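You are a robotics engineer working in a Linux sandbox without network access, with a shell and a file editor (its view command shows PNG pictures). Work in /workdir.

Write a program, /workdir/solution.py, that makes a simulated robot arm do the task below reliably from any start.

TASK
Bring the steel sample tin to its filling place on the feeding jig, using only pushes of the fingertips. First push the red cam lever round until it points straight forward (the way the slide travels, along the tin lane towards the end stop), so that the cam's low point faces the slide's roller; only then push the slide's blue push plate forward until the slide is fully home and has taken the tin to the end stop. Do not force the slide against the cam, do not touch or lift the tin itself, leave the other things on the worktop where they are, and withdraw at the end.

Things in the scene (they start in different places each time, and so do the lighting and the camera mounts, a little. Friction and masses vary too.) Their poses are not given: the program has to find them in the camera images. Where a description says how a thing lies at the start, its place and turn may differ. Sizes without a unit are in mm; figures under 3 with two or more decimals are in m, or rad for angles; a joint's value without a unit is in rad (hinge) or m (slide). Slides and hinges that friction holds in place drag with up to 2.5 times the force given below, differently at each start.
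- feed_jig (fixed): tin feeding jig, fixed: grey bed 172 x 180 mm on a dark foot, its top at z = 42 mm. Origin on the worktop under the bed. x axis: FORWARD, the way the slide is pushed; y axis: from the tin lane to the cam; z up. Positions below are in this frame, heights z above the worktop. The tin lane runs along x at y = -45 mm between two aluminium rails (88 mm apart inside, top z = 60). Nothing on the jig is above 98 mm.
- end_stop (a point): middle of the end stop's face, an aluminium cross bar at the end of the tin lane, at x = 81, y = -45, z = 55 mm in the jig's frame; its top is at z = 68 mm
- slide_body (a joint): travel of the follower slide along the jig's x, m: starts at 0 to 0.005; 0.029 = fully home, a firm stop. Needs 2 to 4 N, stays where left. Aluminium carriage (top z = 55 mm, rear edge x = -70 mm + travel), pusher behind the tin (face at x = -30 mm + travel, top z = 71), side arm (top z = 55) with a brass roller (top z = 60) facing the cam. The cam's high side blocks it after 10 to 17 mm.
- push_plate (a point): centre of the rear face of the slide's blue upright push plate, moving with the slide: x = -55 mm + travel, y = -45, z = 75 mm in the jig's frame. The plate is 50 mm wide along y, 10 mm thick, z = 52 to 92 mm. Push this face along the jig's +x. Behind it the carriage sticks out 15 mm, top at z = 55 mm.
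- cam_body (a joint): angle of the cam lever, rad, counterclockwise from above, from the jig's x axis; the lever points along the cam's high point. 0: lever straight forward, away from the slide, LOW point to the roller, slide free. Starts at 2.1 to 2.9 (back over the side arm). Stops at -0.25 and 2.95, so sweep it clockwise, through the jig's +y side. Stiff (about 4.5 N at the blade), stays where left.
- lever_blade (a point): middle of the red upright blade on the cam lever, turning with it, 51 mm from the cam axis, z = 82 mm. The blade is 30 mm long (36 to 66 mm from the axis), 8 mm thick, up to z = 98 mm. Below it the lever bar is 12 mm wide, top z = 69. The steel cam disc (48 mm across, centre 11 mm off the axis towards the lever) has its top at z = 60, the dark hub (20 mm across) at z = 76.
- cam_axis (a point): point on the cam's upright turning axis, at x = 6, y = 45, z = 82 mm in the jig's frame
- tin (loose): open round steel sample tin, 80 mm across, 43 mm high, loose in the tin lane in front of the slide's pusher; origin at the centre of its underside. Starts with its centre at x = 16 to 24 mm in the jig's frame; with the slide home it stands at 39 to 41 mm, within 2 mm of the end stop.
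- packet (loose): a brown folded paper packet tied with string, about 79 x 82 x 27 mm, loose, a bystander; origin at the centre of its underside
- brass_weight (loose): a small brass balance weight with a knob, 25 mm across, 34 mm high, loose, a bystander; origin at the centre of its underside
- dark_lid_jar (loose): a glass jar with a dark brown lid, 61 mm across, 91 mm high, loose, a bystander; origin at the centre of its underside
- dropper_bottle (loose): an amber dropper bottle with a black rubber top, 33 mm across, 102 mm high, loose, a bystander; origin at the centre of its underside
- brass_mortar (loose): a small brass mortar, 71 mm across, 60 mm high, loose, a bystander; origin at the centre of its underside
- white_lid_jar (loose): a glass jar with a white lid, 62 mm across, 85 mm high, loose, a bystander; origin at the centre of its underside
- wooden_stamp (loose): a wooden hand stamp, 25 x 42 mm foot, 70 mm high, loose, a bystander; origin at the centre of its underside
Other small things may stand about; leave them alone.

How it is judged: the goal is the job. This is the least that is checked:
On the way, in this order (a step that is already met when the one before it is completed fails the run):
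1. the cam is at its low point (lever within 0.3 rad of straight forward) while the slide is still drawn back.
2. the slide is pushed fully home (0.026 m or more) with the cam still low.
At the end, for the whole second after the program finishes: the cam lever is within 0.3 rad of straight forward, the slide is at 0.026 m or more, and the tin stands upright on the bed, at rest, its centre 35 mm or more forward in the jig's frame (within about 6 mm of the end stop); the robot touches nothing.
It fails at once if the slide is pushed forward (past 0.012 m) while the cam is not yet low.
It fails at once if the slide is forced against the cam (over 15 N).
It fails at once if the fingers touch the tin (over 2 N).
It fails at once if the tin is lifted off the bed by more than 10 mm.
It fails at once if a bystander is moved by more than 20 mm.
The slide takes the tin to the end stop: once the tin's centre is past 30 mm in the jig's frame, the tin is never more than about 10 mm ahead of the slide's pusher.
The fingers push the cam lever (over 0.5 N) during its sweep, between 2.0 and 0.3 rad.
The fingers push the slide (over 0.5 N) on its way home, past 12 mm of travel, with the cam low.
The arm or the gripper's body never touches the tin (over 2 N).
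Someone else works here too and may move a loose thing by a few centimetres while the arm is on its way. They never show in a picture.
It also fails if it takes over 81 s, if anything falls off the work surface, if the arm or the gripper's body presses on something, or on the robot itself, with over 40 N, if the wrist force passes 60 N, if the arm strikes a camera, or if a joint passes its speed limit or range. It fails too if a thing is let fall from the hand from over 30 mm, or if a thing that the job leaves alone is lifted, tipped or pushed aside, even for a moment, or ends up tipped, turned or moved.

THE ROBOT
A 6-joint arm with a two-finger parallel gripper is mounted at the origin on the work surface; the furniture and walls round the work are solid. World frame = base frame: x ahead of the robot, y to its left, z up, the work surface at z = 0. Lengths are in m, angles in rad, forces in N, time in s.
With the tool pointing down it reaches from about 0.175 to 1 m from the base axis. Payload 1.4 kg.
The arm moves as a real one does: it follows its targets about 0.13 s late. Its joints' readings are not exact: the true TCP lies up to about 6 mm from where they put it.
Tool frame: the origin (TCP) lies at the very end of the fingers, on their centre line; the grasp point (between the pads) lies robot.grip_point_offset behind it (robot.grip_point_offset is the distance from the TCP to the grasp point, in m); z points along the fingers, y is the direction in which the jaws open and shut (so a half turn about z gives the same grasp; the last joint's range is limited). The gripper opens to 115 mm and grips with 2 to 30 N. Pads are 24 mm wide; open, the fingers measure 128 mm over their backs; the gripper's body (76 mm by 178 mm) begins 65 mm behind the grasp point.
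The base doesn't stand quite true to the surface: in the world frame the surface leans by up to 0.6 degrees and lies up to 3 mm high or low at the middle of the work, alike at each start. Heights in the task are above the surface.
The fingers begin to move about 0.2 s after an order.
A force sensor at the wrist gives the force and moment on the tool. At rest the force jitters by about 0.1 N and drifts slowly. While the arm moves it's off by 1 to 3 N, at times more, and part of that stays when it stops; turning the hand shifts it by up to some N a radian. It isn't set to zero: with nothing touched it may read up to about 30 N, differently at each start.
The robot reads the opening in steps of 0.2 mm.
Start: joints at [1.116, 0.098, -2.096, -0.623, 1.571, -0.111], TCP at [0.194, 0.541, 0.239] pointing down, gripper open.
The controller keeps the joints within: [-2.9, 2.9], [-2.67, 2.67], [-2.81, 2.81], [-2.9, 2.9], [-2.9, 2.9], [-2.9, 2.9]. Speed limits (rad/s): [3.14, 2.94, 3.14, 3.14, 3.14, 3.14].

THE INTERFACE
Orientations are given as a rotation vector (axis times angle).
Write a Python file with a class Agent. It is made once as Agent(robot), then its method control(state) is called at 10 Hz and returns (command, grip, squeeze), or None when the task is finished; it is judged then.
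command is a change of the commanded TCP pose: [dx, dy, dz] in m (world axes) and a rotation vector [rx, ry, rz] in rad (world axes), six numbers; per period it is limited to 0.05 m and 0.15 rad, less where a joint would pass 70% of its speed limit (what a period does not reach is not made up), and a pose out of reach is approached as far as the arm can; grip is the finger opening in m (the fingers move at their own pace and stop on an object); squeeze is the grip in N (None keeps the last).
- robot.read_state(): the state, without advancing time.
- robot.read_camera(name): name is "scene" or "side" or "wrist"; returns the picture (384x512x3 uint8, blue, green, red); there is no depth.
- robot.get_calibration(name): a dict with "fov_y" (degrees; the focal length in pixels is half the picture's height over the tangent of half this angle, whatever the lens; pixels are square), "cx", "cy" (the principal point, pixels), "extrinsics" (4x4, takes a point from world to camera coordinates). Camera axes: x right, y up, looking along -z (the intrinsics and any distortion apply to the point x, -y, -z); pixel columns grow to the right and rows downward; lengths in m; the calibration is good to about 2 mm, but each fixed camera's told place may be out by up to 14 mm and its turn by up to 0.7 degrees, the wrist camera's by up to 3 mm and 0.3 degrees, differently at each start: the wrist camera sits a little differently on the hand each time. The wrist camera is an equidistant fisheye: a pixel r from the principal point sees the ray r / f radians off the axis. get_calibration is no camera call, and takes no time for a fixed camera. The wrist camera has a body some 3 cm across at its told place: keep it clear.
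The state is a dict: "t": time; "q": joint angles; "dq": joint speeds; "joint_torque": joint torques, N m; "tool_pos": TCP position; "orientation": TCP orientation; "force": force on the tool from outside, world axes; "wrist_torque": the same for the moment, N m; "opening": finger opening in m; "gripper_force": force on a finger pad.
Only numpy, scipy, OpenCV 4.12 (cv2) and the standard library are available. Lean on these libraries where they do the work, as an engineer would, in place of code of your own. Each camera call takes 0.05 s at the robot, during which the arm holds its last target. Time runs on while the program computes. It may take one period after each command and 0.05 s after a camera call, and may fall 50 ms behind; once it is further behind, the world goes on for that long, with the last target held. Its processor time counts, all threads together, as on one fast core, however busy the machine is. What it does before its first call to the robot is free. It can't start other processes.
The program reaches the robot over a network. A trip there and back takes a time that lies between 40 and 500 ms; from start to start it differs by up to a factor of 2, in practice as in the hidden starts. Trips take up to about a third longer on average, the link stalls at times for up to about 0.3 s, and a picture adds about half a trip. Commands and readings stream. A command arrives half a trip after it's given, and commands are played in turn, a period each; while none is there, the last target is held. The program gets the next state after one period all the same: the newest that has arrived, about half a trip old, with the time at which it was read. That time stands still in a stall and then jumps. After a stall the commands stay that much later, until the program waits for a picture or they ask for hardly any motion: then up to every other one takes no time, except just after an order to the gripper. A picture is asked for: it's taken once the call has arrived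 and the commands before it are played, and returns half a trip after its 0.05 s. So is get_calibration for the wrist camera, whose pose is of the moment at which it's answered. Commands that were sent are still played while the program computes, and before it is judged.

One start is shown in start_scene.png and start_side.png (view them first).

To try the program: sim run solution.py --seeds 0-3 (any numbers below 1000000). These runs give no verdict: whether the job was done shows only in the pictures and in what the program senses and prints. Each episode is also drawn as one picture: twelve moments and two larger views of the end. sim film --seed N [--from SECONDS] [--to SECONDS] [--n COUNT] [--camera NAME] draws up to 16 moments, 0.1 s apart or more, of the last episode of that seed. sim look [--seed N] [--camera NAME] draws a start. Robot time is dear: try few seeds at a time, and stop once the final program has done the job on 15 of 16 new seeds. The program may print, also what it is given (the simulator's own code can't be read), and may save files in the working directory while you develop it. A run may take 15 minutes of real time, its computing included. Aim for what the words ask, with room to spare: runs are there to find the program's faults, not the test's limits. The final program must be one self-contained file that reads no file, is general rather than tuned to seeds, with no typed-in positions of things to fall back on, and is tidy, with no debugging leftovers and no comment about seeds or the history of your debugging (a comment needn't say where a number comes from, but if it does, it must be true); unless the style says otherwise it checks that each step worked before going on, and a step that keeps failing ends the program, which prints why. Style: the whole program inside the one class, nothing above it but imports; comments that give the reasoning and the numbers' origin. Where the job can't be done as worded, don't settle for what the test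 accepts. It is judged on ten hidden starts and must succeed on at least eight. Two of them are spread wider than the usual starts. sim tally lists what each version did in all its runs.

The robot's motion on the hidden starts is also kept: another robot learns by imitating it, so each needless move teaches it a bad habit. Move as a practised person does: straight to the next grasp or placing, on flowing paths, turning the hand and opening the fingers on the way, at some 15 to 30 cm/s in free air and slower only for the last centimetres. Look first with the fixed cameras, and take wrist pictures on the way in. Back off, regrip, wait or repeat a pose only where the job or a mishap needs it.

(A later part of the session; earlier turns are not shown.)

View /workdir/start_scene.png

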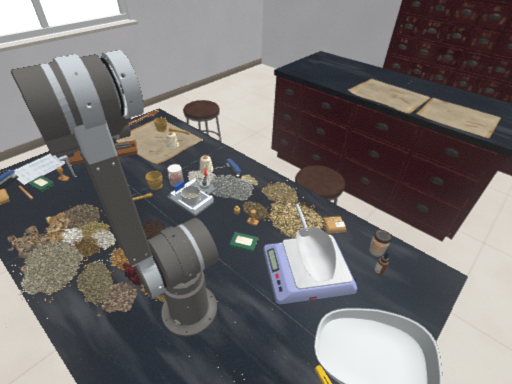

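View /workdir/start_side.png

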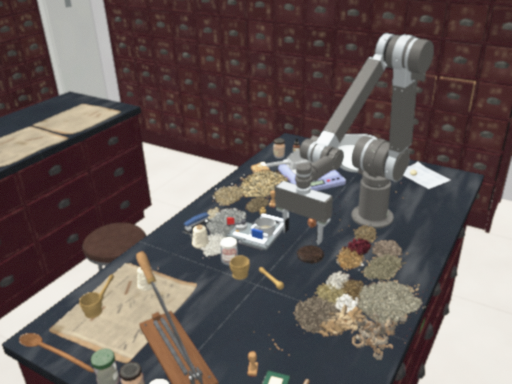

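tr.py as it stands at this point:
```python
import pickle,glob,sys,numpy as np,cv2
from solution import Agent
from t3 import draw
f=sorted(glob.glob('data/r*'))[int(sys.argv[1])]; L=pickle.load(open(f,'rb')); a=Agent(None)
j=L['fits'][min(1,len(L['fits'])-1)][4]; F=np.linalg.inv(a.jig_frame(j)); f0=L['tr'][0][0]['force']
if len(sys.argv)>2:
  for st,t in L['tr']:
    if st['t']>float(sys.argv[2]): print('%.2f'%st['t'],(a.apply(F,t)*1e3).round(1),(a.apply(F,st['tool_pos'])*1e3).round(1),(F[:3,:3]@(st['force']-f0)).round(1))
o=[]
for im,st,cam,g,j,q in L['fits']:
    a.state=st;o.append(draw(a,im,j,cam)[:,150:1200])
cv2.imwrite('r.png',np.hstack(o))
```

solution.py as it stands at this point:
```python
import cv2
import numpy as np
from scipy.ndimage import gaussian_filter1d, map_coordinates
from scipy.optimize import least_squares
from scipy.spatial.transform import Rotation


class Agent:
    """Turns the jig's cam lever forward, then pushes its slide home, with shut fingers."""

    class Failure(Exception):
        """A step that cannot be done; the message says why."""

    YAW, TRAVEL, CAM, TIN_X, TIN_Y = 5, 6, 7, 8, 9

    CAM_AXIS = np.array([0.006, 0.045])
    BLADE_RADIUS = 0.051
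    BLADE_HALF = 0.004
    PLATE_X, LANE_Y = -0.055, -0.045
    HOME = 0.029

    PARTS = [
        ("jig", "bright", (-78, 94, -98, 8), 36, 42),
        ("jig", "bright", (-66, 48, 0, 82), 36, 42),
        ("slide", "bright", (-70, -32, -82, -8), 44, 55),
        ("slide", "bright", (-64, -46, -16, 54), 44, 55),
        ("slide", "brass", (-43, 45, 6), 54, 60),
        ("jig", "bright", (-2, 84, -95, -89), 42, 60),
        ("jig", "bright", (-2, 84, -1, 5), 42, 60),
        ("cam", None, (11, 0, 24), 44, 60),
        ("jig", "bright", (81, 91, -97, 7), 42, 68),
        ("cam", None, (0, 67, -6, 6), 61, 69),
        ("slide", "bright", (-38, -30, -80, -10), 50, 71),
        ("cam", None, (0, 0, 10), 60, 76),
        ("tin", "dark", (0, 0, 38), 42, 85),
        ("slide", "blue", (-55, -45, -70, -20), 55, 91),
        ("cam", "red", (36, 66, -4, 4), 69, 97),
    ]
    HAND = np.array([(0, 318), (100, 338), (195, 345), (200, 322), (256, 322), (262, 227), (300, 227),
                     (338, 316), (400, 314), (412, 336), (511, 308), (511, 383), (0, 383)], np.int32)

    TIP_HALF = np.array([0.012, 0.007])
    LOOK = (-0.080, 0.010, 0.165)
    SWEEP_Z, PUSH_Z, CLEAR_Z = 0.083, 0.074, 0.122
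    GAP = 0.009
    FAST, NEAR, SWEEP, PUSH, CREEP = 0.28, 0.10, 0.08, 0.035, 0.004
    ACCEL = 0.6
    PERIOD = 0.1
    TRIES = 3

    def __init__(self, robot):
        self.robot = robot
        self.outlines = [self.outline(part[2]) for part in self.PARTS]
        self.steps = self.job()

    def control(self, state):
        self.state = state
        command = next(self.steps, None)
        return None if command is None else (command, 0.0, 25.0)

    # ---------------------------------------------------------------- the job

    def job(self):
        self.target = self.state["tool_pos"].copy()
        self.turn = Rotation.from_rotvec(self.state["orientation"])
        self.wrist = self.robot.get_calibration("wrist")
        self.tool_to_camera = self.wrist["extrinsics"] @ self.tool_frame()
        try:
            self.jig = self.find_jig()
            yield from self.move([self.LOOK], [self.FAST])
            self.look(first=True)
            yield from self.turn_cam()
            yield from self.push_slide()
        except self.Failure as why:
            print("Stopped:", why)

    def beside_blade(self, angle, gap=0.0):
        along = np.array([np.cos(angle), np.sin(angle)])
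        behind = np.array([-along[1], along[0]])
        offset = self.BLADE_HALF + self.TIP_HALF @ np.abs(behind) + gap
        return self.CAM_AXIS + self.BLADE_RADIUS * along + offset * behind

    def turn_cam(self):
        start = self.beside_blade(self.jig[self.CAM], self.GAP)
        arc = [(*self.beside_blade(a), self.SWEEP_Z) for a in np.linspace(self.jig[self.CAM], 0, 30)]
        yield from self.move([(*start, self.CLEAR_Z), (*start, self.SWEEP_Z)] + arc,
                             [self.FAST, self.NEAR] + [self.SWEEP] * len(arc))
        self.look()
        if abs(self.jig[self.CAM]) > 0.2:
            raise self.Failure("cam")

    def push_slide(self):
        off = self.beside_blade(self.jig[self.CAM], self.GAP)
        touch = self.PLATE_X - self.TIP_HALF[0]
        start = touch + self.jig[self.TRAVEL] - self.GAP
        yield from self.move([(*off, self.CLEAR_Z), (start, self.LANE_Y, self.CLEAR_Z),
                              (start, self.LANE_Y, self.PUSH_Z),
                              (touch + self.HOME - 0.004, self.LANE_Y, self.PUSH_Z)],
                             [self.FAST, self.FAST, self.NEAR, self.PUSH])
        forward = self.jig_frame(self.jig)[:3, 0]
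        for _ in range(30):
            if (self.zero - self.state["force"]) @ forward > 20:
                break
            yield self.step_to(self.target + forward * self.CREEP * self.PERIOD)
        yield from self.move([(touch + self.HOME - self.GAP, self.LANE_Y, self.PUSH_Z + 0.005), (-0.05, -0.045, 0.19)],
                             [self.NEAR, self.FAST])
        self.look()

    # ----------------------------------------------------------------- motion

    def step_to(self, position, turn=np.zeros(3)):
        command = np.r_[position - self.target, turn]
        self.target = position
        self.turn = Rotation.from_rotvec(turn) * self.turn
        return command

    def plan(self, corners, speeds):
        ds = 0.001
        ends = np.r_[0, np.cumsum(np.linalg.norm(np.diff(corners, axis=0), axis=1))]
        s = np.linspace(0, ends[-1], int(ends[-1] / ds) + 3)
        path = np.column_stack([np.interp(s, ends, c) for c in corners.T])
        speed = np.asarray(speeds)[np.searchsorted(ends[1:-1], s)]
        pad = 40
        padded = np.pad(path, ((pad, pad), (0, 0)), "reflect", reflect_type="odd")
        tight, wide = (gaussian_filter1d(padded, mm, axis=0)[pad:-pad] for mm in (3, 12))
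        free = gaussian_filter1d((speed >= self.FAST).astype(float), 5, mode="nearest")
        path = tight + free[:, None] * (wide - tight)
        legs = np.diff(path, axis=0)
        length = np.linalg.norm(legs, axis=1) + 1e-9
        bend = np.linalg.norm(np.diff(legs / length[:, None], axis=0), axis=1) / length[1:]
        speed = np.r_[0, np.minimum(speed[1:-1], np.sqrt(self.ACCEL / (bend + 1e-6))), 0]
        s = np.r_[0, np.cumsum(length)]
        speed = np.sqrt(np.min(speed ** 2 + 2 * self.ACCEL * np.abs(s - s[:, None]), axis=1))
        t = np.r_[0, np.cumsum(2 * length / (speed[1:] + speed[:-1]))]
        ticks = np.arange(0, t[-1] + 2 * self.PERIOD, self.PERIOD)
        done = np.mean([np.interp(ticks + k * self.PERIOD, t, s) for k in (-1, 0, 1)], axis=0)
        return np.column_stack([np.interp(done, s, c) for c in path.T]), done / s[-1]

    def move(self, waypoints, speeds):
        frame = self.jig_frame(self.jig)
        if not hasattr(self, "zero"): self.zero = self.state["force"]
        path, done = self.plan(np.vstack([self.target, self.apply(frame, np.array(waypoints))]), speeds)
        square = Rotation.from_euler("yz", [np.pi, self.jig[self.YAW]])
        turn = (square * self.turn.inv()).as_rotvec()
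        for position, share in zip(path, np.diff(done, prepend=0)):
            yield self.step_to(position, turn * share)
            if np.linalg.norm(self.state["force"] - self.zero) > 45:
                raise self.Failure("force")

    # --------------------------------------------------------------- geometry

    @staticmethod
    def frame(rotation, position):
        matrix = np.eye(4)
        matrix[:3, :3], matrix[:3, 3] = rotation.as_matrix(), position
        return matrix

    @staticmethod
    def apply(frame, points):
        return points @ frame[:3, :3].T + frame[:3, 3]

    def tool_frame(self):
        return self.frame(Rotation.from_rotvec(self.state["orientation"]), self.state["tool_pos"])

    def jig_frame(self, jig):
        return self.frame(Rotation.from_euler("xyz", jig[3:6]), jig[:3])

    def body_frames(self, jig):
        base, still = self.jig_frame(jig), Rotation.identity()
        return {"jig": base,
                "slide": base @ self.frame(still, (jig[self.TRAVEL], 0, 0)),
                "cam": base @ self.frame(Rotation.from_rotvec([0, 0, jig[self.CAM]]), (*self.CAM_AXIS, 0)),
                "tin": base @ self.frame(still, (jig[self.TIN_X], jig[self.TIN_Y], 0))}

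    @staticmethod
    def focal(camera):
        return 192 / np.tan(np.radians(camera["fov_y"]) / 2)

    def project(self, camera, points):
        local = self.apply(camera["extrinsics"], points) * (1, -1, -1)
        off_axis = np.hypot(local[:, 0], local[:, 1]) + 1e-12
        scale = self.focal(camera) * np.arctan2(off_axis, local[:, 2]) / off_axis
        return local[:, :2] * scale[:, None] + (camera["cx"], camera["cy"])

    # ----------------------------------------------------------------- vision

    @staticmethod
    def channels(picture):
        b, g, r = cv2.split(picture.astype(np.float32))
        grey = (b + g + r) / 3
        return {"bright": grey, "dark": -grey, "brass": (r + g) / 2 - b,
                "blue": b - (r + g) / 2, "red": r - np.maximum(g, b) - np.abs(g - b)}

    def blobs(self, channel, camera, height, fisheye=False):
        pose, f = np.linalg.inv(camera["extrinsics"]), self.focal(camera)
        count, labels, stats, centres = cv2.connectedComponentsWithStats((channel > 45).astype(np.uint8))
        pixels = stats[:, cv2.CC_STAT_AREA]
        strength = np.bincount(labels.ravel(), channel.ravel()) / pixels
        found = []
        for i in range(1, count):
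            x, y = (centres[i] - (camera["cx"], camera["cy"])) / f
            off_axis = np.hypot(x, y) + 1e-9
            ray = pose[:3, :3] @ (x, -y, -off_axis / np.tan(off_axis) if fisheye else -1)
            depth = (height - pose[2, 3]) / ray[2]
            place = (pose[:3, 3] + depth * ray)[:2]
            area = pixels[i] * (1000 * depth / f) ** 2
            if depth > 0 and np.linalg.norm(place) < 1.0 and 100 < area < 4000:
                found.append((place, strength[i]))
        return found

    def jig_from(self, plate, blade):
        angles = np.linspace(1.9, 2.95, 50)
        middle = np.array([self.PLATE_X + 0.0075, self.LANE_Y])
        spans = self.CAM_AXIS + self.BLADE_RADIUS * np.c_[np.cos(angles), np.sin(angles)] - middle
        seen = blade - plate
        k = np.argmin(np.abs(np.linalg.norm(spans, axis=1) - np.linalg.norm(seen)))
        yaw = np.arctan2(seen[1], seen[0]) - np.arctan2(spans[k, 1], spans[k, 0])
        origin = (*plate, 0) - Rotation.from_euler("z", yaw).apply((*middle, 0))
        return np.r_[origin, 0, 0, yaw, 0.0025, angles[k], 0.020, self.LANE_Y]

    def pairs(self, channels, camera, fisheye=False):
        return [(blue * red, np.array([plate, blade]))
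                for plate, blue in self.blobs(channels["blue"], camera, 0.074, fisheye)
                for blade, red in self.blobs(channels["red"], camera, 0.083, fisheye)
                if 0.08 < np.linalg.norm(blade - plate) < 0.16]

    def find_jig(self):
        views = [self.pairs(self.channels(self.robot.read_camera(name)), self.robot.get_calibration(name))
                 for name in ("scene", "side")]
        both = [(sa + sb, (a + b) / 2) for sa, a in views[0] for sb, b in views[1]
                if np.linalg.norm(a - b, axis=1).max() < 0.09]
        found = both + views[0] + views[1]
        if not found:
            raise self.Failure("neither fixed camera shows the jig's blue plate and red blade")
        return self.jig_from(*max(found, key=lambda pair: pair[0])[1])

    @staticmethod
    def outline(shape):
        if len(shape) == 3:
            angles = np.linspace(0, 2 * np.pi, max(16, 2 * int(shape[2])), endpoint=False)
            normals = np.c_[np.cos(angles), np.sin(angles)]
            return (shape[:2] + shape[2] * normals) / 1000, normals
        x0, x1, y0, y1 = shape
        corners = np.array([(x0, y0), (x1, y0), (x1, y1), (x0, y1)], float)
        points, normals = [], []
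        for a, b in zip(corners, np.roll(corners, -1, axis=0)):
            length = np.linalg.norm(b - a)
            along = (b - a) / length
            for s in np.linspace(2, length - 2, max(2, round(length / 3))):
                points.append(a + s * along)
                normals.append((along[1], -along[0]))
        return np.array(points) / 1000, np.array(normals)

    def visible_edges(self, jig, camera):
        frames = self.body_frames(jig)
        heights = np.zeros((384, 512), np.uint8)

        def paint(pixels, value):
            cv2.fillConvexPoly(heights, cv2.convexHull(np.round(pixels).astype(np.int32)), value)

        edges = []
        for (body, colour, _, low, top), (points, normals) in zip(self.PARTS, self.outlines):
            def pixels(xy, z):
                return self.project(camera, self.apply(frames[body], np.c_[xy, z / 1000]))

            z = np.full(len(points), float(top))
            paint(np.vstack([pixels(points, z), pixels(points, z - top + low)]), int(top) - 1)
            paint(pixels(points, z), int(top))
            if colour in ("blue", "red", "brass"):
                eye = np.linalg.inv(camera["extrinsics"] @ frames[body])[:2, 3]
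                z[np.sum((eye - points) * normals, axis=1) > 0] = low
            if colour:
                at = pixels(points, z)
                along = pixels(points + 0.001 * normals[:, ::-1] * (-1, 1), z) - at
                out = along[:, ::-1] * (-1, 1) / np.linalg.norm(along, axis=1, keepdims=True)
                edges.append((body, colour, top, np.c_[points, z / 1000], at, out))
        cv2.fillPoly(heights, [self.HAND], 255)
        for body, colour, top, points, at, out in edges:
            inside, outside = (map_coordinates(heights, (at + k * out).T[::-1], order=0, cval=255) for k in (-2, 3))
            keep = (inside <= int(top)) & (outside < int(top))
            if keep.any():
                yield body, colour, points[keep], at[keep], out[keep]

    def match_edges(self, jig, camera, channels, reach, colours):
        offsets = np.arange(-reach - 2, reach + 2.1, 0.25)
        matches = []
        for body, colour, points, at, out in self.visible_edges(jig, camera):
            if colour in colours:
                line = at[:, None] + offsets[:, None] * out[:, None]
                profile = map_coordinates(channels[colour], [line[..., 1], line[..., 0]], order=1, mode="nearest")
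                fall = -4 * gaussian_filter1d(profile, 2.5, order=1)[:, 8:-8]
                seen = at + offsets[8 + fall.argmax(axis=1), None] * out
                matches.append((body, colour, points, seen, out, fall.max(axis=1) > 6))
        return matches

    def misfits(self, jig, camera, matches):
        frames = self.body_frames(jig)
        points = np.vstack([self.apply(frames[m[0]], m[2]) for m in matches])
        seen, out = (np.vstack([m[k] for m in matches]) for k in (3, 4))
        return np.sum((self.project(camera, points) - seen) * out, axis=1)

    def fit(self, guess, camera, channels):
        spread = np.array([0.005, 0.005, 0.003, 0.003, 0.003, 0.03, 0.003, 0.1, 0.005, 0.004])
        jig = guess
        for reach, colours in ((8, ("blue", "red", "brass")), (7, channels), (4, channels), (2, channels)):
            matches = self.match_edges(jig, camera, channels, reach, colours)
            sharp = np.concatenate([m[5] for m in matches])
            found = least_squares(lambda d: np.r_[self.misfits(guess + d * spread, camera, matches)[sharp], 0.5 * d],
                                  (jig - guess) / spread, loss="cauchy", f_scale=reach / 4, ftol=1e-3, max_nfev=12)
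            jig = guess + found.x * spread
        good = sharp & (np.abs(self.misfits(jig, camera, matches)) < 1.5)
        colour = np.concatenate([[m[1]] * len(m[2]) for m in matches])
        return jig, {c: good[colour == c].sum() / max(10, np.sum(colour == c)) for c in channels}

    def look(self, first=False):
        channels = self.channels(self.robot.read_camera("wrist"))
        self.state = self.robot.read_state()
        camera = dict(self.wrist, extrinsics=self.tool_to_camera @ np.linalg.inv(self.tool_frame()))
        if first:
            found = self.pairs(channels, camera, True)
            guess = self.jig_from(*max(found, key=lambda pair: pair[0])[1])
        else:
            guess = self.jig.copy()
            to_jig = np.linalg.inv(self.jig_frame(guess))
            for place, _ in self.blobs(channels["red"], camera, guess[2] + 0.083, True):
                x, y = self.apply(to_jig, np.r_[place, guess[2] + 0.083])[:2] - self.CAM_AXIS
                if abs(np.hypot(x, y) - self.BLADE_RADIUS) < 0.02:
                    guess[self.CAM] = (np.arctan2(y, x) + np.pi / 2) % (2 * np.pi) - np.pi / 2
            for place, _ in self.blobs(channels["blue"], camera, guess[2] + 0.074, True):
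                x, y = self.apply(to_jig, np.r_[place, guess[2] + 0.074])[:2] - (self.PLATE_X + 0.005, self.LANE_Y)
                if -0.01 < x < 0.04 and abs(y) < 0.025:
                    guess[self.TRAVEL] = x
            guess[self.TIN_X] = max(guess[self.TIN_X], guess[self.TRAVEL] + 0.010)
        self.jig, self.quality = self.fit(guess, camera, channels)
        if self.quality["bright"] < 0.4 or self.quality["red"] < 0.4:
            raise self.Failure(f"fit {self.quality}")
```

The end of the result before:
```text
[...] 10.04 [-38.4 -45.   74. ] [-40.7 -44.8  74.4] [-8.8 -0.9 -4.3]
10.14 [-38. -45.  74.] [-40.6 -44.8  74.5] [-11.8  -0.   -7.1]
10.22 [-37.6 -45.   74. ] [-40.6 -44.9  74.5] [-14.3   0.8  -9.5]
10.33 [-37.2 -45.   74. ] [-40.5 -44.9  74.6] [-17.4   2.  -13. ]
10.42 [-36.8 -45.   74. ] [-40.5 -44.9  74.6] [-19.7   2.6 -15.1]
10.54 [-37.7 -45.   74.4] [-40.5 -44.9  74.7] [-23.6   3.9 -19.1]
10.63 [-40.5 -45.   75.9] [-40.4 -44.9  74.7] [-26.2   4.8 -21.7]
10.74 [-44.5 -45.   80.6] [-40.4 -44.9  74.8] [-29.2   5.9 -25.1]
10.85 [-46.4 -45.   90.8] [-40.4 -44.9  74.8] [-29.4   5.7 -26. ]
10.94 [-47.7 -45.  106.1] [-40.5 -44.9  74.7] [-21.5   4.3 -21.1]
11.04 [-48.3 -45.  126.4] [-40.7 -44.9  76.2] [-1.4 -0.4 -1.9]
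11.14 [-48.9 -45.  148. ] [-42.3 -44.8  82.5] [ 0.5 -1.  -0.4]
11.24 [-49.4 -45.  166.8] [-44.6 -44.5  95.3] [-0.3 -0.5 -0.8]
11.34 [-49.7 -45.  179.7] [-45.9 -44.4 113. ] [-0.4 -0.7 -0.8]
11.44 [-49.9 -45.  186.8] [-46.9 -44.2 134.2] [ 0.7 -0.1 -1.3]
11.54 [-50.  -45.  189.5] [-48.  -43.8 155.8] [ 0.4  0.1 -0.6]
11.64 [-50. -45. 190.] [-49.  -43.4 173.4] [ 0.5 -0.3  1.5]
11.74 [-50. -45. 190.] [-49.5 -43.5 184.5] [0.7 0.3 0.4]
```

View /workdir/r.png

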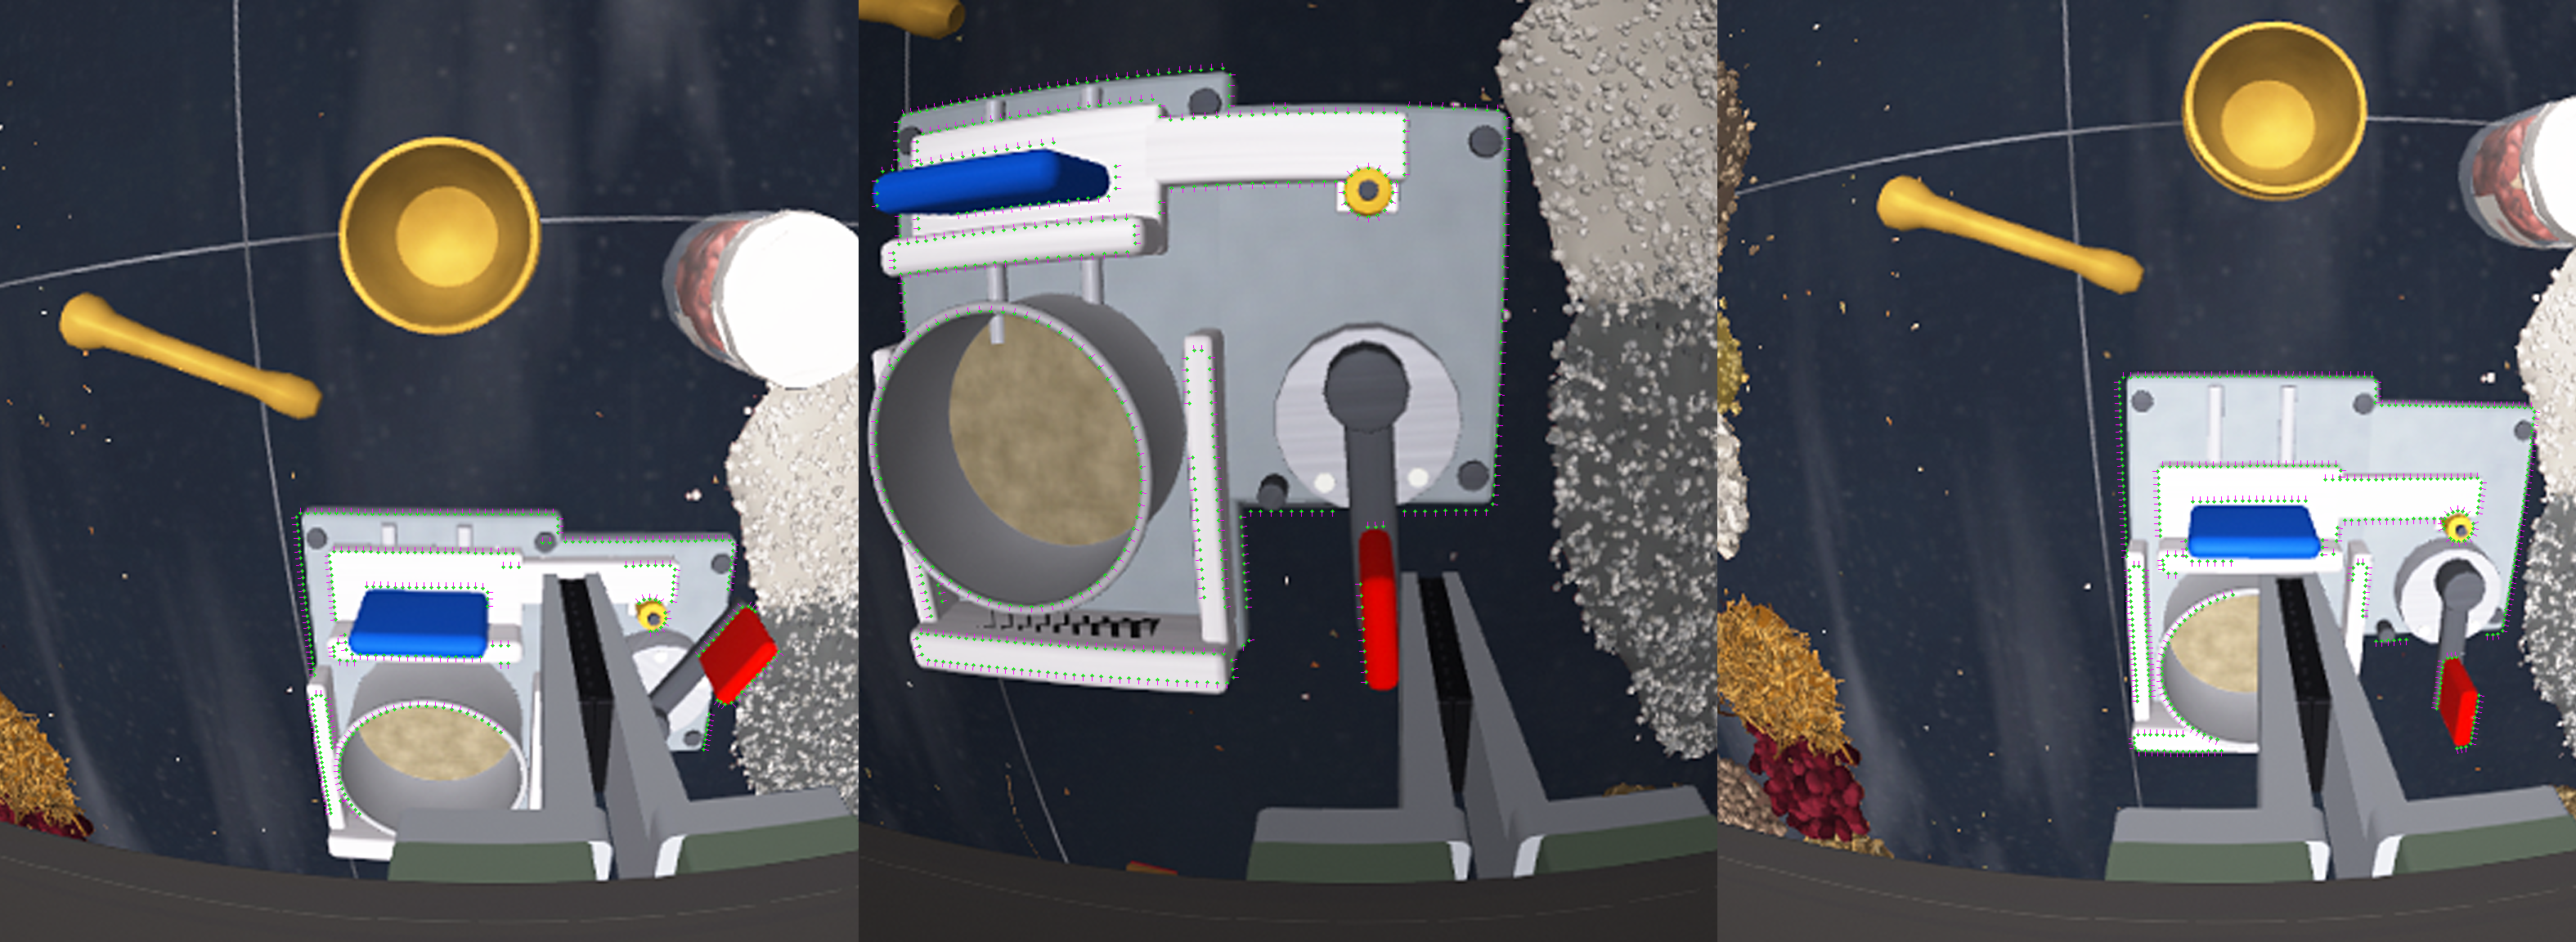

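```bash
cd /workdir; python3 - <<'E'
s=open('solution.py').read()
a=s.index('    def __init__(self, robot)'); b=s.index('    def beside_blade')
s=s[:a]+'''    def __init__(self, robot):
        self.robot = robot
        self.outlines = [self.outline(part[2]) for part in self.PARTS]
        self.history = []
        self.steps = self.job()

    def control(self, state):
        self.state = state
        self.history.append(state)
        command = next(self.steps, None)
        return None if command is None else (command, 0.0, self.SQUEEZE)

    # ---------------------------------------------------------------- the job

    def job(self):
        self.target = self.state["tool_pos"].copy()
        self.turn = Rotation.from_rotvec(self.state["orientation"])
        self.zero = self.state["force"].copy()
        self.wrist = self.robot.get_calibration("wrist")
        self.tool_to_camera = self.wrist["extrinsics"] @ self.tool_frame()
        try:
            self.jig = self.find_jig()
            yield from self.approach()
            yield from self.turn_cam()
            yield from self.push_slide()
            print("Done: the cam is low, the slide is home and the tin is at the end stop.")
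        except self.Failure as why:
            print("Stopped:", why)
            if self.target[2] < self.CLEAR_Z:
                yield from self.move([(*self.in_jig(self.target)[:2], self.LEAVE_Z)], [self.NEAR], np.inf)

    def approach(self):
        for attempt in range(self.TRIES):
            yield from self.move([self.LOOK + attempt * np.array([-0.015, 0, 0.04])], [self.FAST])
            if self.look(self.fresh_guesses):
                return
        raise self.Failure("the wrist camera does not find the jig where the fixed cameras put it")

'''+s[b:]
a=s.index('    def turn_cam'); b=s.index('    # ----------------------------------------------------------------- motion')
s=s[:a]+'''    def turn_cam(self):
        aim, lift = 0.0, []
        for _ in range(self.TRIES):
            start = self.beside_blade(self.jig[self.CAM], self.GAP)
            over = lift + [(*start, self.CLEAR_Z)]
            arc = [(*self.beside_blade(a), self.SWEEP_Z) for a in np.linspace(self.jig[self.CAM], aim, 30)]
            yield from self.move(over + [(*start, self.SWEEP_Z)] + arc,
                                 [self.FAST] * len(over) + [self.NEAR] + [self.SWEEP] * len(arc))
            self.look_again()
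            if abs(self.jig[self.CAM]) < self.CAM_LOW:
                return
            if self.jig[self.CAM] < 0:
                return
            aim, lift = aim - 0.08, [(*self.in_jig(self.target)[:2], self.CLEAR_Z)]
        raise self.Failure(f"the cam lever stays at {self.jig[self.CAM]:.2f} rad, so the slide is left alone")

    def push_slide(self):
        touch = self.PLATE_X - self.TIP_HALF[0]
        home = touch + self.HOME
        lift = [(*self.beside_blade(self.jig[self.CAM], self.GAP), self.CLEAR_Z)]
        for _ in range(self.TRIES):
            start = touch + self.jig[self.TRAVEL] - self.GAP
            over = lift + [(start, self.LANE_Y, self.CLEAR_Z)]
            push = [(x, self.LANE_Y, self.PUSH_Z) for x in (start, home - 0.004)]
            yield from self.move(over + push, [self.FAST] * len(over) + [self.NEAR, self.PUSH])
            felt = yield from self.press_home(home)
            yield from self.move([(home - self.GAP, self.LANE_Y, self.PUSH_Z + 0.005),
                                  (home - 2 * self.GAP, self.LANE_Y, self.LEAVE_Z)], [self.NEAR, self.FAST], np.inf)
            self.look_again()
            if abs(self.jig[self.CAM]) > 0.3:
                raise self.Failure("the cam lever no longer points forward")
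            if self.jig[self.TRAVEL] > self.HOME - (0.002 if felt else 0.001):
                if self.agreement["dark"] < 0.4 or self.jig[self.TIN_X] < 0.036:
                    raise self.Failure("the slide is home, but the tin is not seen at the end stop")
                return
            lift = []
        raise self.Failure(f"the slide stays at {1000 * self.jig[self.TRAVEL]:.0f} mm, short of home")

    def press_home(self, home):
        forward = self.jig_frame(self.jig)[:3, 0]
        for _ in range(40):
            recent = self.history[-50:]
            x, _, z = self.in_jig(np.array([state["tool_pos"] for state in recent])).T
            push = (self.zero - [state["force"] for state in recent]) @ forward
            sliding = (np.abs(x - home + 0.012) < 0.006) & (z < self.PUSH_Z + 0.004)
            drag = np.median(push[sliding]) if sliding.any() else self.MOST_DRAG
            if x[-1] > home - 0.006 and push[-1] > drag + self.FIRM:
                return True
            furthest = np.clip(x[-1] + (drag + 2 * self.FIRM) / self.STIFFNESS, home - 0.0015, home + 0.009)
            step = np.clip(furthest - self.in_jig(self.target)[0], 0, self.CREEP * self.PERIOD)
            yield self.step_to(self.target + step * forward)
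        return False

'''+s[b:]
s=s.replace('def move(self, waypoints, speeds):','def move(self, waypoints, speeds, most_force=30.0):')
s=s.replace('        if not hasattr(self, "zero"): self.zero = self.state["force"]\n','')
s=s.replace('''> 45:
                raise self.Failure("force")''','''> most_force:
                yield self.step_to(self.state["tool_pos"].copy())
                raise self.Failure(f"the fingers met something that does not give way at {most_force:.0f} N")''')
s=s.replace('''    def body_frames''','''    def in_jig(self, points):
        return self.apply(np.linalg.inv(self.jig_frame(self.jig)), points)

    def body_frames''')
s=s.replace('0.035, 0.004','0.035, 0.008').replace('    TRIES = 3','    TRIES = 3\n    LEAVE_Z = 0.18\n    SQUEEZE = 25.0\n    CAM_LOW = 0.2\n    FIRM, MOST_DRAG, STIFFNESS = 6.0, 11.0, 7000.0')
a=s.index('    def look(self')
s=s[:a]+'''    def fresh_guesses(self, channels, camera):
        pairs = sorted(self.pairs(channels, camera, fisheye=True), key=lambda pair: -pair[0])
        return [self.jig_from(*places) for _, places in pairs[:3]]

    def updated_guesses(self, channels, camera):
        guess = self.jig.copy()

        def places(colour, z):
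            z += guess[2]
            return [self.in_jig(np.r_[place, z])[:2] for place, _ in self.blobs(channels[colour], camera, z, True)]

        for place in places("red", 0.083):
            x, y = place - self.CAM_AXIS
            if abs(np.hypot(x, y) - self.BLADE_RADIUS) < 0.02:
                guess[self.CAM] = np.pi / 2 - np.arctan2(x, y)
        for place in places("blue", 0.074):
            x, y = place - (self.PLATE_X + 0.005, self.LANE_Y)
            if -0.01 < x < 0.04 and abs(y) < 0.025:
                guess[self.TRAVEL] = x
        guess[self.TIN_X] = max(guess[self.TIN_X], guess[self.TRAVEL] + 0.010)
        return [guess]

    def look(self, guesses):
        channels = self.channels(self.robot.read_camera("wrist"))
        self.state = self.robot.read_state()
        camera = dict(self.wrist, extrinsics=self.tool_to_camera @ np.linalg.inv(self.tool_frame()))
        for guess in guesses(channels, camera):
            jig, agreement = self.fit(guess, camera, channels)
            if agreement["bright"] > 0.45 and min(agreement["red"], agreement["blue"]) > 0.2:
                self.jig, self.agreement = jig, agreement
                return True
        return False

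    def look_again(self):
        if not any(self.look(self.updated_guesses) for _ in range(self.TRIES)):
            raise self.Failure("the wrist camera cannot make out the jig to check the last push")
'''
open('solution.py','w').write(s)
E
cat solution.py wrap.txt > dev.py; sim run dev.py --seeds 9-11; python3 tr.py -1 8.3
```

View /workdir/r.png

```text
seed 9: ran (21.27 s, 0.47 s of it while the program computed)
  peaks (forces smoothed over 0.04 s; joint_speed as a share of its limit): {'wrist_N': 18.91, 'joint_speed': 0.24}
  printed:
    t2.5 xyz [612.5 294.   -3.6] rot [0.049 0.065 1.614] trav 5.5 cam 1.966 tin 26.9 -37.2 {'bright': 0.39, 'dark': 0.2, 'brass': 0.0, 'blue': 0.12, 'red': 1.0} cpu 0.07
    t2.5 xyz [435.8 264.1   6.2] rot [-1.000e-03 -3.000e-02 -1.596e+00] trav 0.5 cam 2.140 tin 29.0 -44.5 {'bright': 0.75, 'dark': 0.87, 'brass': 0.0, 'blue': 0.97, 'red': 1.0} cpu 0.05
    t6.0 xyz [435.6 266.3   2.8] rot [ 0.012  0.014 -1.587] trav -0.7 cam 0.084 tin 28.2 -46.8 {'bright': 0.73, 'dark': 1.0, 'brass': 1.0, 'blue': 0.82, 'red': 1.0} cpu 0.08
    t11.4 xyz [432.9 267.7   7.2] rot [-0.017  0.016 -1.589] trav 25.8 cam 0.053 tin 34.8 -43.4 {'bright': 0.74, 'dark': 1.0, 'brass': 0.62, 'blue': 0.2, 'red': 1.0} cpu 0.06
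    t11.6 xyz [433.7 268.    7.7] rot [-0.013  0.016 -1.586] trav 26.0 cam 0.052 tin 34.7 -43.3 {'bright': 0.73, 'dark': 1.0, 'brass': 0.62, 'blue': 0.6, 'red': 1.0} cpu 0.06
    t15.8 xyz [432.7 267.5   7.3] rot [-0.016  0.017 -1.587] trav 25.9 cam 0.053 tin 34.7 -43.3 {'bright': 0.75, 'dark': 1.0, 'brass': 0.69, 'blue': 0.54, 'red': 1.0} cpu 0.05
    t19.8 xyz [432.9 267.4   7.1] rot [-0.018  0.016 -1.589] trav 25.9 cam 0.052 tin 34.6 -43.5 {'bright': 0.75, 'dark': 1.0, 'brass': 0.53, 'blue': 0.37, 'red': 1.0} cpu 0.06
    Stopped: the slide stays at 26 mm, short of home
seed 10: ran (20.37 s, 0.33 s of it while the program computed)
  peaks (forces smoothed over 0.04 s; joint_speed as a share of its limit): {'wrist_N': 23.36, 'joint_speed': 0.18}
  printed:
    t2.9 xyz [418.4 327.8   1.3] rot [ 0.009  0.    -1.836] trav 2.6 cam 2.443 tin 19.9 -47.6 {'bright': 0.75, 'dark': 1.0, 'brass': 0.0, 'blue': 0.82, 'red': 1.0} cpu 0.06
    t6.7 xyz [417.6 329.1   0.8] rot [ 0.007 -0.    -1.837] trav 2.4 cam 0.021 tin 19.1 -48.5 {'bright': 0.67, 'dark': 1.0, 'brass': 1.0, 'blue': 0.7, 'red': 0.93} cpu 0.05
    t11.8 xyz [414.8 330.    4.9] rot [-0.018  0.01  -1.836] trav 26.1 cam -0.060 tin 34.8 -46.9 {'bright': 0.74, 'dark': 1.0, 'brass': 1.0, 'blue': 0.68, 'red': 1.0} cpu 0.06
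    t15.4 xyz [415.2 329.9   5.1] rot [-0.021  0.01  -1.837] trav 26.0 cam -0.064 tin 34.7 -47.0 {'bright': 0.75, 'dark': 1.0, 'brass': 1.0, 'blue': 0.54, 'red': 1.0} cpu 0.06
    t18.9 xyz [415.2 329.9   5. ] rot [-0.022  0.01  -1.837] trav 25.9 cam -0.063 tin 34.8 -47.1 {'bright': 0.75, 'dark': 1.0, 'brass': 0.94, 'blue': 0.38, 'red': 1.0} cpu 0.06
    Stopped: the slide stays at 26 mm, short of home
seed 11: ran (20.31 s, 0.37 s of it while the program computed)
  peaks (forces smoothed over 0.04 s; joint_speed as a share of its limit): {'wrist_N': 25.86, 'joint_speed': 0.19}
  printed:
    t2.6 xyz [404.9 288.4   1.2] rot [-0.     0.01  -1.884] trav 2.2 cam 2.856 tin 18.8 -45.4 {'bright': 0.78, 'dark': 1.0, 'brass': 0.4, 'blue': 0.5, 'red': 0.77} cpu 0.07
    t6.4 xyz [402.6 286.8   1. ] rot [ 0.012  0.007 -1.889] trav -0.3 cam 0.128 tin 15.8 -45.4 {'bright': 0.67, 'dark': 1.0, 'brass': 1.0, 'blue': 0.3, 'red': 1.0} cpu 0.07
    t11.3 xyz [400.2 288.9   6.6] rot [-0.014  0.    -1.89 ] trav 26.4 cam 0.087 tin 35.5 -42.8 {'bright': 0.75, 'dark': 1.0, 'brass': 0.6, 'blue': 0.32, 'red': 1.0} cpu 0.08
    t15.1 xyz [400.9 288.7   6.2] rot [-1.500e-02  1.000e-03 -1.892e+00] trav 26.5 cam 0.088 tin 35.4 -42.7 {'bright': 0.77, 'dark': 1.0, 'brass': 0.67, 'blue': 0.32, 'red': 1.0} cpu 0.05
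    t18.9 xyz [400.9 288.9   6.3] rot [-1.500e-02  1.000e-03 -1.891e+00] trav 26.6 cam 0.087 tin 35.5 -42.8 {'bright': 0.79, 'dark': 1.0, 'brass': 0.57, 'blue': 0.35, 'red': 1.0} cpu 0.06
    Stopped: the slide stays at 27 mm, short of home
seed 9 drawn, picture: /workdir/pics/film_7_9.png
seed 10 drawn, picture: /workdir/pics/film_7_10.png
seed 11 drawn, picture: /workdir/pics/film_7_11.png
3 run
8.34 [-58.3 -46.8  72.6] [-70.3 -47.6  72.3] [-0.3 -0.  -0.3]
8.44 [-54.8 -46.8  72.5] [-66.8 -47.3  72.5] [-0.1 -0.2 -0.8]
8.54 [-51.3 -46.7  72.3] [-63.8 -47.1  73.1] [-3.7 -0.9 -3.3]
8.64 [-47.8 -46.7  72.2] [-60.3 -47.1  73. ] [-4.5 -0.9 -2.8]
8.74 [-44.5 -46.7  72. ] [-56.9 -47.1  72.8] [-4.6 -2.5 -0.4]
8.83 [-42.1 -46.6  71.9] [-53.6 -47.   72.7] [-4.  -3.4  0.5]
8.94 [-40.9 -46.6  71.9] [-49.7 -46.9  72.5] [-4.1 -3.4  0.6]
9.03 [-40.7 -46.6  71.8] [-46.5 -46.7  72.4] [-4.  -3.4  0.5]
9.14 [-39.9 -46.6  71.8] [-43.4 -46.6  72.2] [-3.8 -3.4  1.7]
9.23 [-39.1 -46.6  71.8] [-41.7 -46.5  72.2] [-3.4 -2.8  1.7]
9.33 [-38.3 -46.6  71.7] [-40.9 -46.4  72.1] [-3.8 -3.2  1.5]
9.44 [-38.1 -46.6  71.7] [-40.4 -46.3  72.1] [-3.5 -2.9  1.5]
9.54 [-37.4 -46.6  71.7] [-39.7 -46.3  72. ] [-3.6 -2.3  1.7]
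9.64 [-36.6 -46.6  71.7] [-38.8 -46.3  72. ] [-3.6 -2.3  1.7]
9.74 [-36.2 -46.6  71.7] [-38.5 -46.4  72. ] [-6.4 -1.  -0.3]
9.83 [-36.2 -46.6  71.7] [-38.5 -46.4  72.1] [-8.5 -1.1 -1.9]
9.94 [-37.1 -46.6  72.2] [-38.4 -46.4  72.2] [-13.    1.2  -6.2]
10.04 [-39.8 -46.6  74. ] [-38.4 -46.4  72.2] [-15.4   2.2  -8.2]
10.14 [-43.2 -46.7  79.5] [-38.4 -46.4  72.2] [-15.7   2.3  -8.4]
10.24 [-45.4 -46.9  90.6] [-38.4 -46.5  72.3] [-15.4   4.4 -10.9]
10.34 [-46.8 -47.2 107. ] [-38.5 -46.7  72.6] [-6.6  1.7 -5.8]
10.43 [-47.7 -47.4 127.2] [-39.4 -47.1  75.1] [-0.  -0.2 -0.8]
10.53 [-48.7 -47.7 147.2] [-41.9 -47.3  82.4] [-0.1 -0.  -1.2]
10.64 [-49.4 -47.9 162.9] [-44.5 -47.1  98.8] [-0.2  0.3 -1.8]
10.73 [-49.8 -48.1 172.5] [-45.7 -47.2 115.9] [-0.1  0.3 -0.7]
10.84 [-50.  -48.1 177. ] [-47.1 -46.9 138.6] [-0.1  0.2  0.1]
10.93 [-50.1 -48.1 178.3] [-48.2 -46.6 156.2] [ 0.2 -0.1  0.3]
11.03 [-50.1 -48.1 178.3] [-49.1 -46.4 169.9] [-0.3  0.  -0.3]
11.12 [-50.  -48.1 177.3] [-49.5 -46.7 176.5] [-0.1 -0.4  0.4]
11.79 [-49.9 -48.  173.3] [-50.1 -48.2 178. ] [-0.2 -0.3 -0.3]
11.88 [-49.4 -47.6 164.4] [-50.1 -48.2 178. ] [-0.3 -0.3 -0.4]
11.99 [-48.8 -47.1 150.7] [-50.4 -47.8 178. ] [0.  0.  0.2]
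12.09 [-48.3 -46.6 136.1] [-51.  -47.  175.6] [-0.4 -0.5  0.1]
12.12 [-48.  -46.3 123.2] [-51.  -47.  174.1] [-1.2 -0.3 -0.2]
12.29 [-48.3 -46.4 112.7] [-49.6 -47.7 155. ] [-0.4  0.1 -0.5]
12.39 [-48.8 -46.5 102.7] [-48.6 -48.3 147.1] [-0.6 -0.2 -0.1]
12.49 [-49.2 -46.6  92.9] [-49.5 -45.8 140.1] [-0.4 -0.1  0.5]
12.59 [-49.6 -46.7  84.7] [-48.8 -45.9 126.7] [-0.4  0.2 -0.5]
12.69 [-48.3 -46.7  79.2] [-48.5 -46.6 114.1] [-0.2  0.3 -0.3]
12.79 [-44.9 -46.7  78.1] [-48.8 -46.5 104. ] [-0.1 -0.6 -1.1]
12.89 [-42.8 -46.7  78. ] [-49.2 -46.4  94.5] [-0.1 -0.1 -0.1]
12.99 [-41.9 -46.7  78. ] [-49.3 -46.6  86. ] [ 0.1  0.  -0.3]
13.09 [-41.9 -46.7  78. ] [-48.3 -47.1  79.8] [-0.7 -0.1 -0.8]
13.18 [-41.1 -46.7  77.9] [-45.8 -47.3  77.7] [ 0.3 -0.2 -0.3]
13.29 [-40.3 -46.7  77.9] [-43.3 -47.1  77.7] [ 0.  -0.3 -0.5]
13.39 [-39.5 -46.7  77.8] [-42.3 -46.6  78.4] [ 0.1 -0.7 -0.4]
13.48 [-39.4 -46.7  77.8] [-42.1 -46.4  78.6] [-0.5 -0.4 -0.5]
13.59 [-39.3 -46.7  77.8] [-41.5 -46.4  78.4] [-0.3 -0.3 -0.6]
13.69 [-38.5 -46.7  77.8] [-40.6 -46.6  78.1] [-0.3 -0.1 -0.7]
13.79 [-37.7 -46.6  77.8] [-39.8 -46.7  78. ] [-0.  -0.2 -0.6]
13.88 [-37.1 -46.6  77.7] [-39.4 -46.6  78. ] [-0.2 -0.  -0.4]
13.99 [-36.6 -46.6  77.7] [-38.9 -46.5  78. ] [-0.3  0.  -0.4]
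14.09 [-36.1 -46.6  77.7] [-38.4 -46.6  78. ] [-3.4  1.  -2.6]
14.19 [-36.  -46.6  77.7] [-38.3 -46.6  78.1] [-7.5  2.3 -6. ]
14.28 [-36.  -46.6  77.7] [-38.3 -46.6  78.2] [-9.3  3.  -7.4]
14.39 [-36.9 -46.6  78.2] [-38.2 -46.7  78.2] [-12.2   4.4 -10.3]
14.49 [-39.8 -46.6  79.7] [-38.2 -46.7  78.2] [-12.6   4.6 -10.4]
14.58 [-44.1 -46.6  84. ] [-38.2 -46.7  78.2] [-12.4   4.5 -10.4]
14.68 [-46.1 -46.6  94. ] [-38.2 -46.7  78.3] [-11.4   4.1  -9.5]
14.79 [-47.7 -46.4 108.7] [-38.4 -46.9  78.7] [-0.1  0.1 -0.7]
14.89 [-48.6 -46.2 128.2] [-41.2 -47.3  81.6] [-0.5 -0.1 -0.6]
14.98 [-49.5 -46.  148.5] [-44.1 -47.1  88.7] [-0.8  0.2 -0.8]
15.09 [-50.3 -45.8 165.6] [-46.5 -46.7 103. ] [-1.1 -0.1 -1.3]
15.19 [-50.7 -45.7 176.8] [-47.7 -46.5 120.9] [-0.1 -0.6 -0.2]
15.29 [-51.  -45.6 182.4] [-49.  -45.8 141.7] [-0.4  0.1 -0.9]
15.38 [-51.1 -45.6 184.3] [-50.1 -45.  159.8] [ 0.  -0.4 -0.8]
15.49 [-51.1 -45.6 184.5] [-51.  -44.4 175.6] [-0.1 -0.7  0.1]
15.59 [-51.  -45.6 183.5] [-51.3 -44.5 183. ] [-0.5 -0.2  0.4]
15.96 [-50.8 -45.7 179.5] [-50.9 -45.8 184. ] [-0.6  0.4 -0.2]
16.07 [-50.2 -45.9 170.5] [-51.  -45.7 184.1] [-0.4  0.1 -0.2]
16.17 [-49.3 -46.2 156.4] [-51.2 -45.3 183.8] [-0.6 -0.1 -0.2]
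16.27 [-48.3 -46.5 140.8] [-51.6 -44.9 181.3] [-0.5  0.1  0.5]
16.37 [-47.7 -46.8 126.9] [-51.5 -45.3 173.7] [-0.5  0.2  0.6]
16.47 [-47.8 -47.  115.8] [-50.5 -45.9 160.7] [-0.9  0.4 -0. ]
16.57 [-48.2 -47.1 105.8] [-49.3 -46.7 144.9] [ 0.5  0.7 -0.4]
16.67 [-48.7 -47.3  95.8] [-48.2 -47.6 129.6] [-0.1  0.  -0.4]
16.77 [-49.1 -47.4  87. ] [-47.9 -48.  117.2] [ 0.2 -0.5 -0.6]
16.86 [-48.9 -47.5  80.3] [-48.3 -47.9 107.9] [-0.2  0.1 -0.5]
16.97 [-45.4 -47.5  78. ] [-48.7 -47.7  97.5] [-0.2 -0.4 -0.7]
17.07 [-42.9 -47.5  77.8] [-48.9 -47.8  88.5] [-0.2 -0.5 -0.6]
17.09 [-41.6 -47.4  77.7] [-48.9 -47.9  86.6] [ 0.3 -0.2 -0.7]
17.25 [-41.4 -47.4  77.7] [-47.2 -48.1  78.4] [-0.5 -0.3 -0.6]
17.37 [-40.6 -47.4  77.7] [-44.8 -48.   77.4] [ 0.   0.1 -0.4]
17.45 [-39.8 -47.4  77.6] [-43.3 -47.6  77.7] [0.  0.1 0.4]
17.57 [-39.  -47.4  77.6] [-41.9 -47.3  78.1] [-0.1  0.1 -0. ]
17.67 [-38.9 -47.4  77.6] [-41.4 -47.2  78.2] [-0.3 -0.2  0.3]
17.76 [-38.9 -47.4  77.6] [-40.8 -47.2  78. ] [-0.2  0.   0.3]
17.86 [-38.1 -47.4  77.6] [-39.9 -47.4  77.8] [-0.1 -0.4  0.1]
17.96 [-37.5 -47.4  77.5] [-39.2 -47.4  77.7] [-0.3 -0.2  0. ]
18.07 [-37.3 -47.4  77.5] [-39.  -47.4  77.7] [-0.2  0.  -0. ]
18.17 [-37.1 -47.4  77.5] [-38.8 -47.3  77.7] [-0.3 -0.5 -0.1]
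18.26 [-36.7 -47.4  77.5] [-38.4 -47.3  77.7] [-2.1  0.4 -0.8]
18.36 [-37.5 -47.4  78. ] [-38.3 -47.4  77.8] [-6.3  1.8 -4.6]
18.47 [-40.3 -47.4  79.7] [-38.3 -47.4  77.9] [-7.2  2.  -4.9]
18.57 [-44.  -47.4  84.8] [-38.3 -47.4  77.9] [-8.5  2.6 -6.2]
18.67 [-45.9 -47.2  95.3] [-38.3 -47.4  78. ] [-8.7  2.4 -7.4]
18.76 [-47.3 -47.  111. ] [-38.3 -47.5  78.2] [-4.7  1.5 -3.6]
18.87 [-48.2 -46.7 130.9] [-39.7 -48.   79.8] [-0.6 -0.2 -0.4]
18.97 [-49.1 -46.5 151.1] [-42.9 -47.9  85.8] [-0.8  0.1 -0.3]
19.07 [-49.8 -46.2 167.4] [-45.4 -47.5  97.4] [ 0.3  0.2 -0.9]
19.17 [-50.2 -46.1 177.6] [-46.8 -47.3 113.8] [ 0.4 -1.  -0.7]
19.27 [-50.4 -46.  182.6] [-48.  -46.6 134. ] [-0.4 -0.1 -0.3]
19.37 [-50.5 -46.  184.1] [-49.3 -45.7 154.6] [-0.  -0.2  0.3]
19.46 [-50.5 -46.  184.2] [-50.2 -45.  170. ] [-1.1 -0.   0.4]
19.56 [-50.5 -46.  184.2] [-50.7 -44.8 180.4] [-0.1 -0.3  0.2]
```

```text
read_image /workdir/r.png failed: ret.returncode=1, ret.stderr=b'convert: the picture is 7350x1152 pixels; each side may be at most 4096\n'
```

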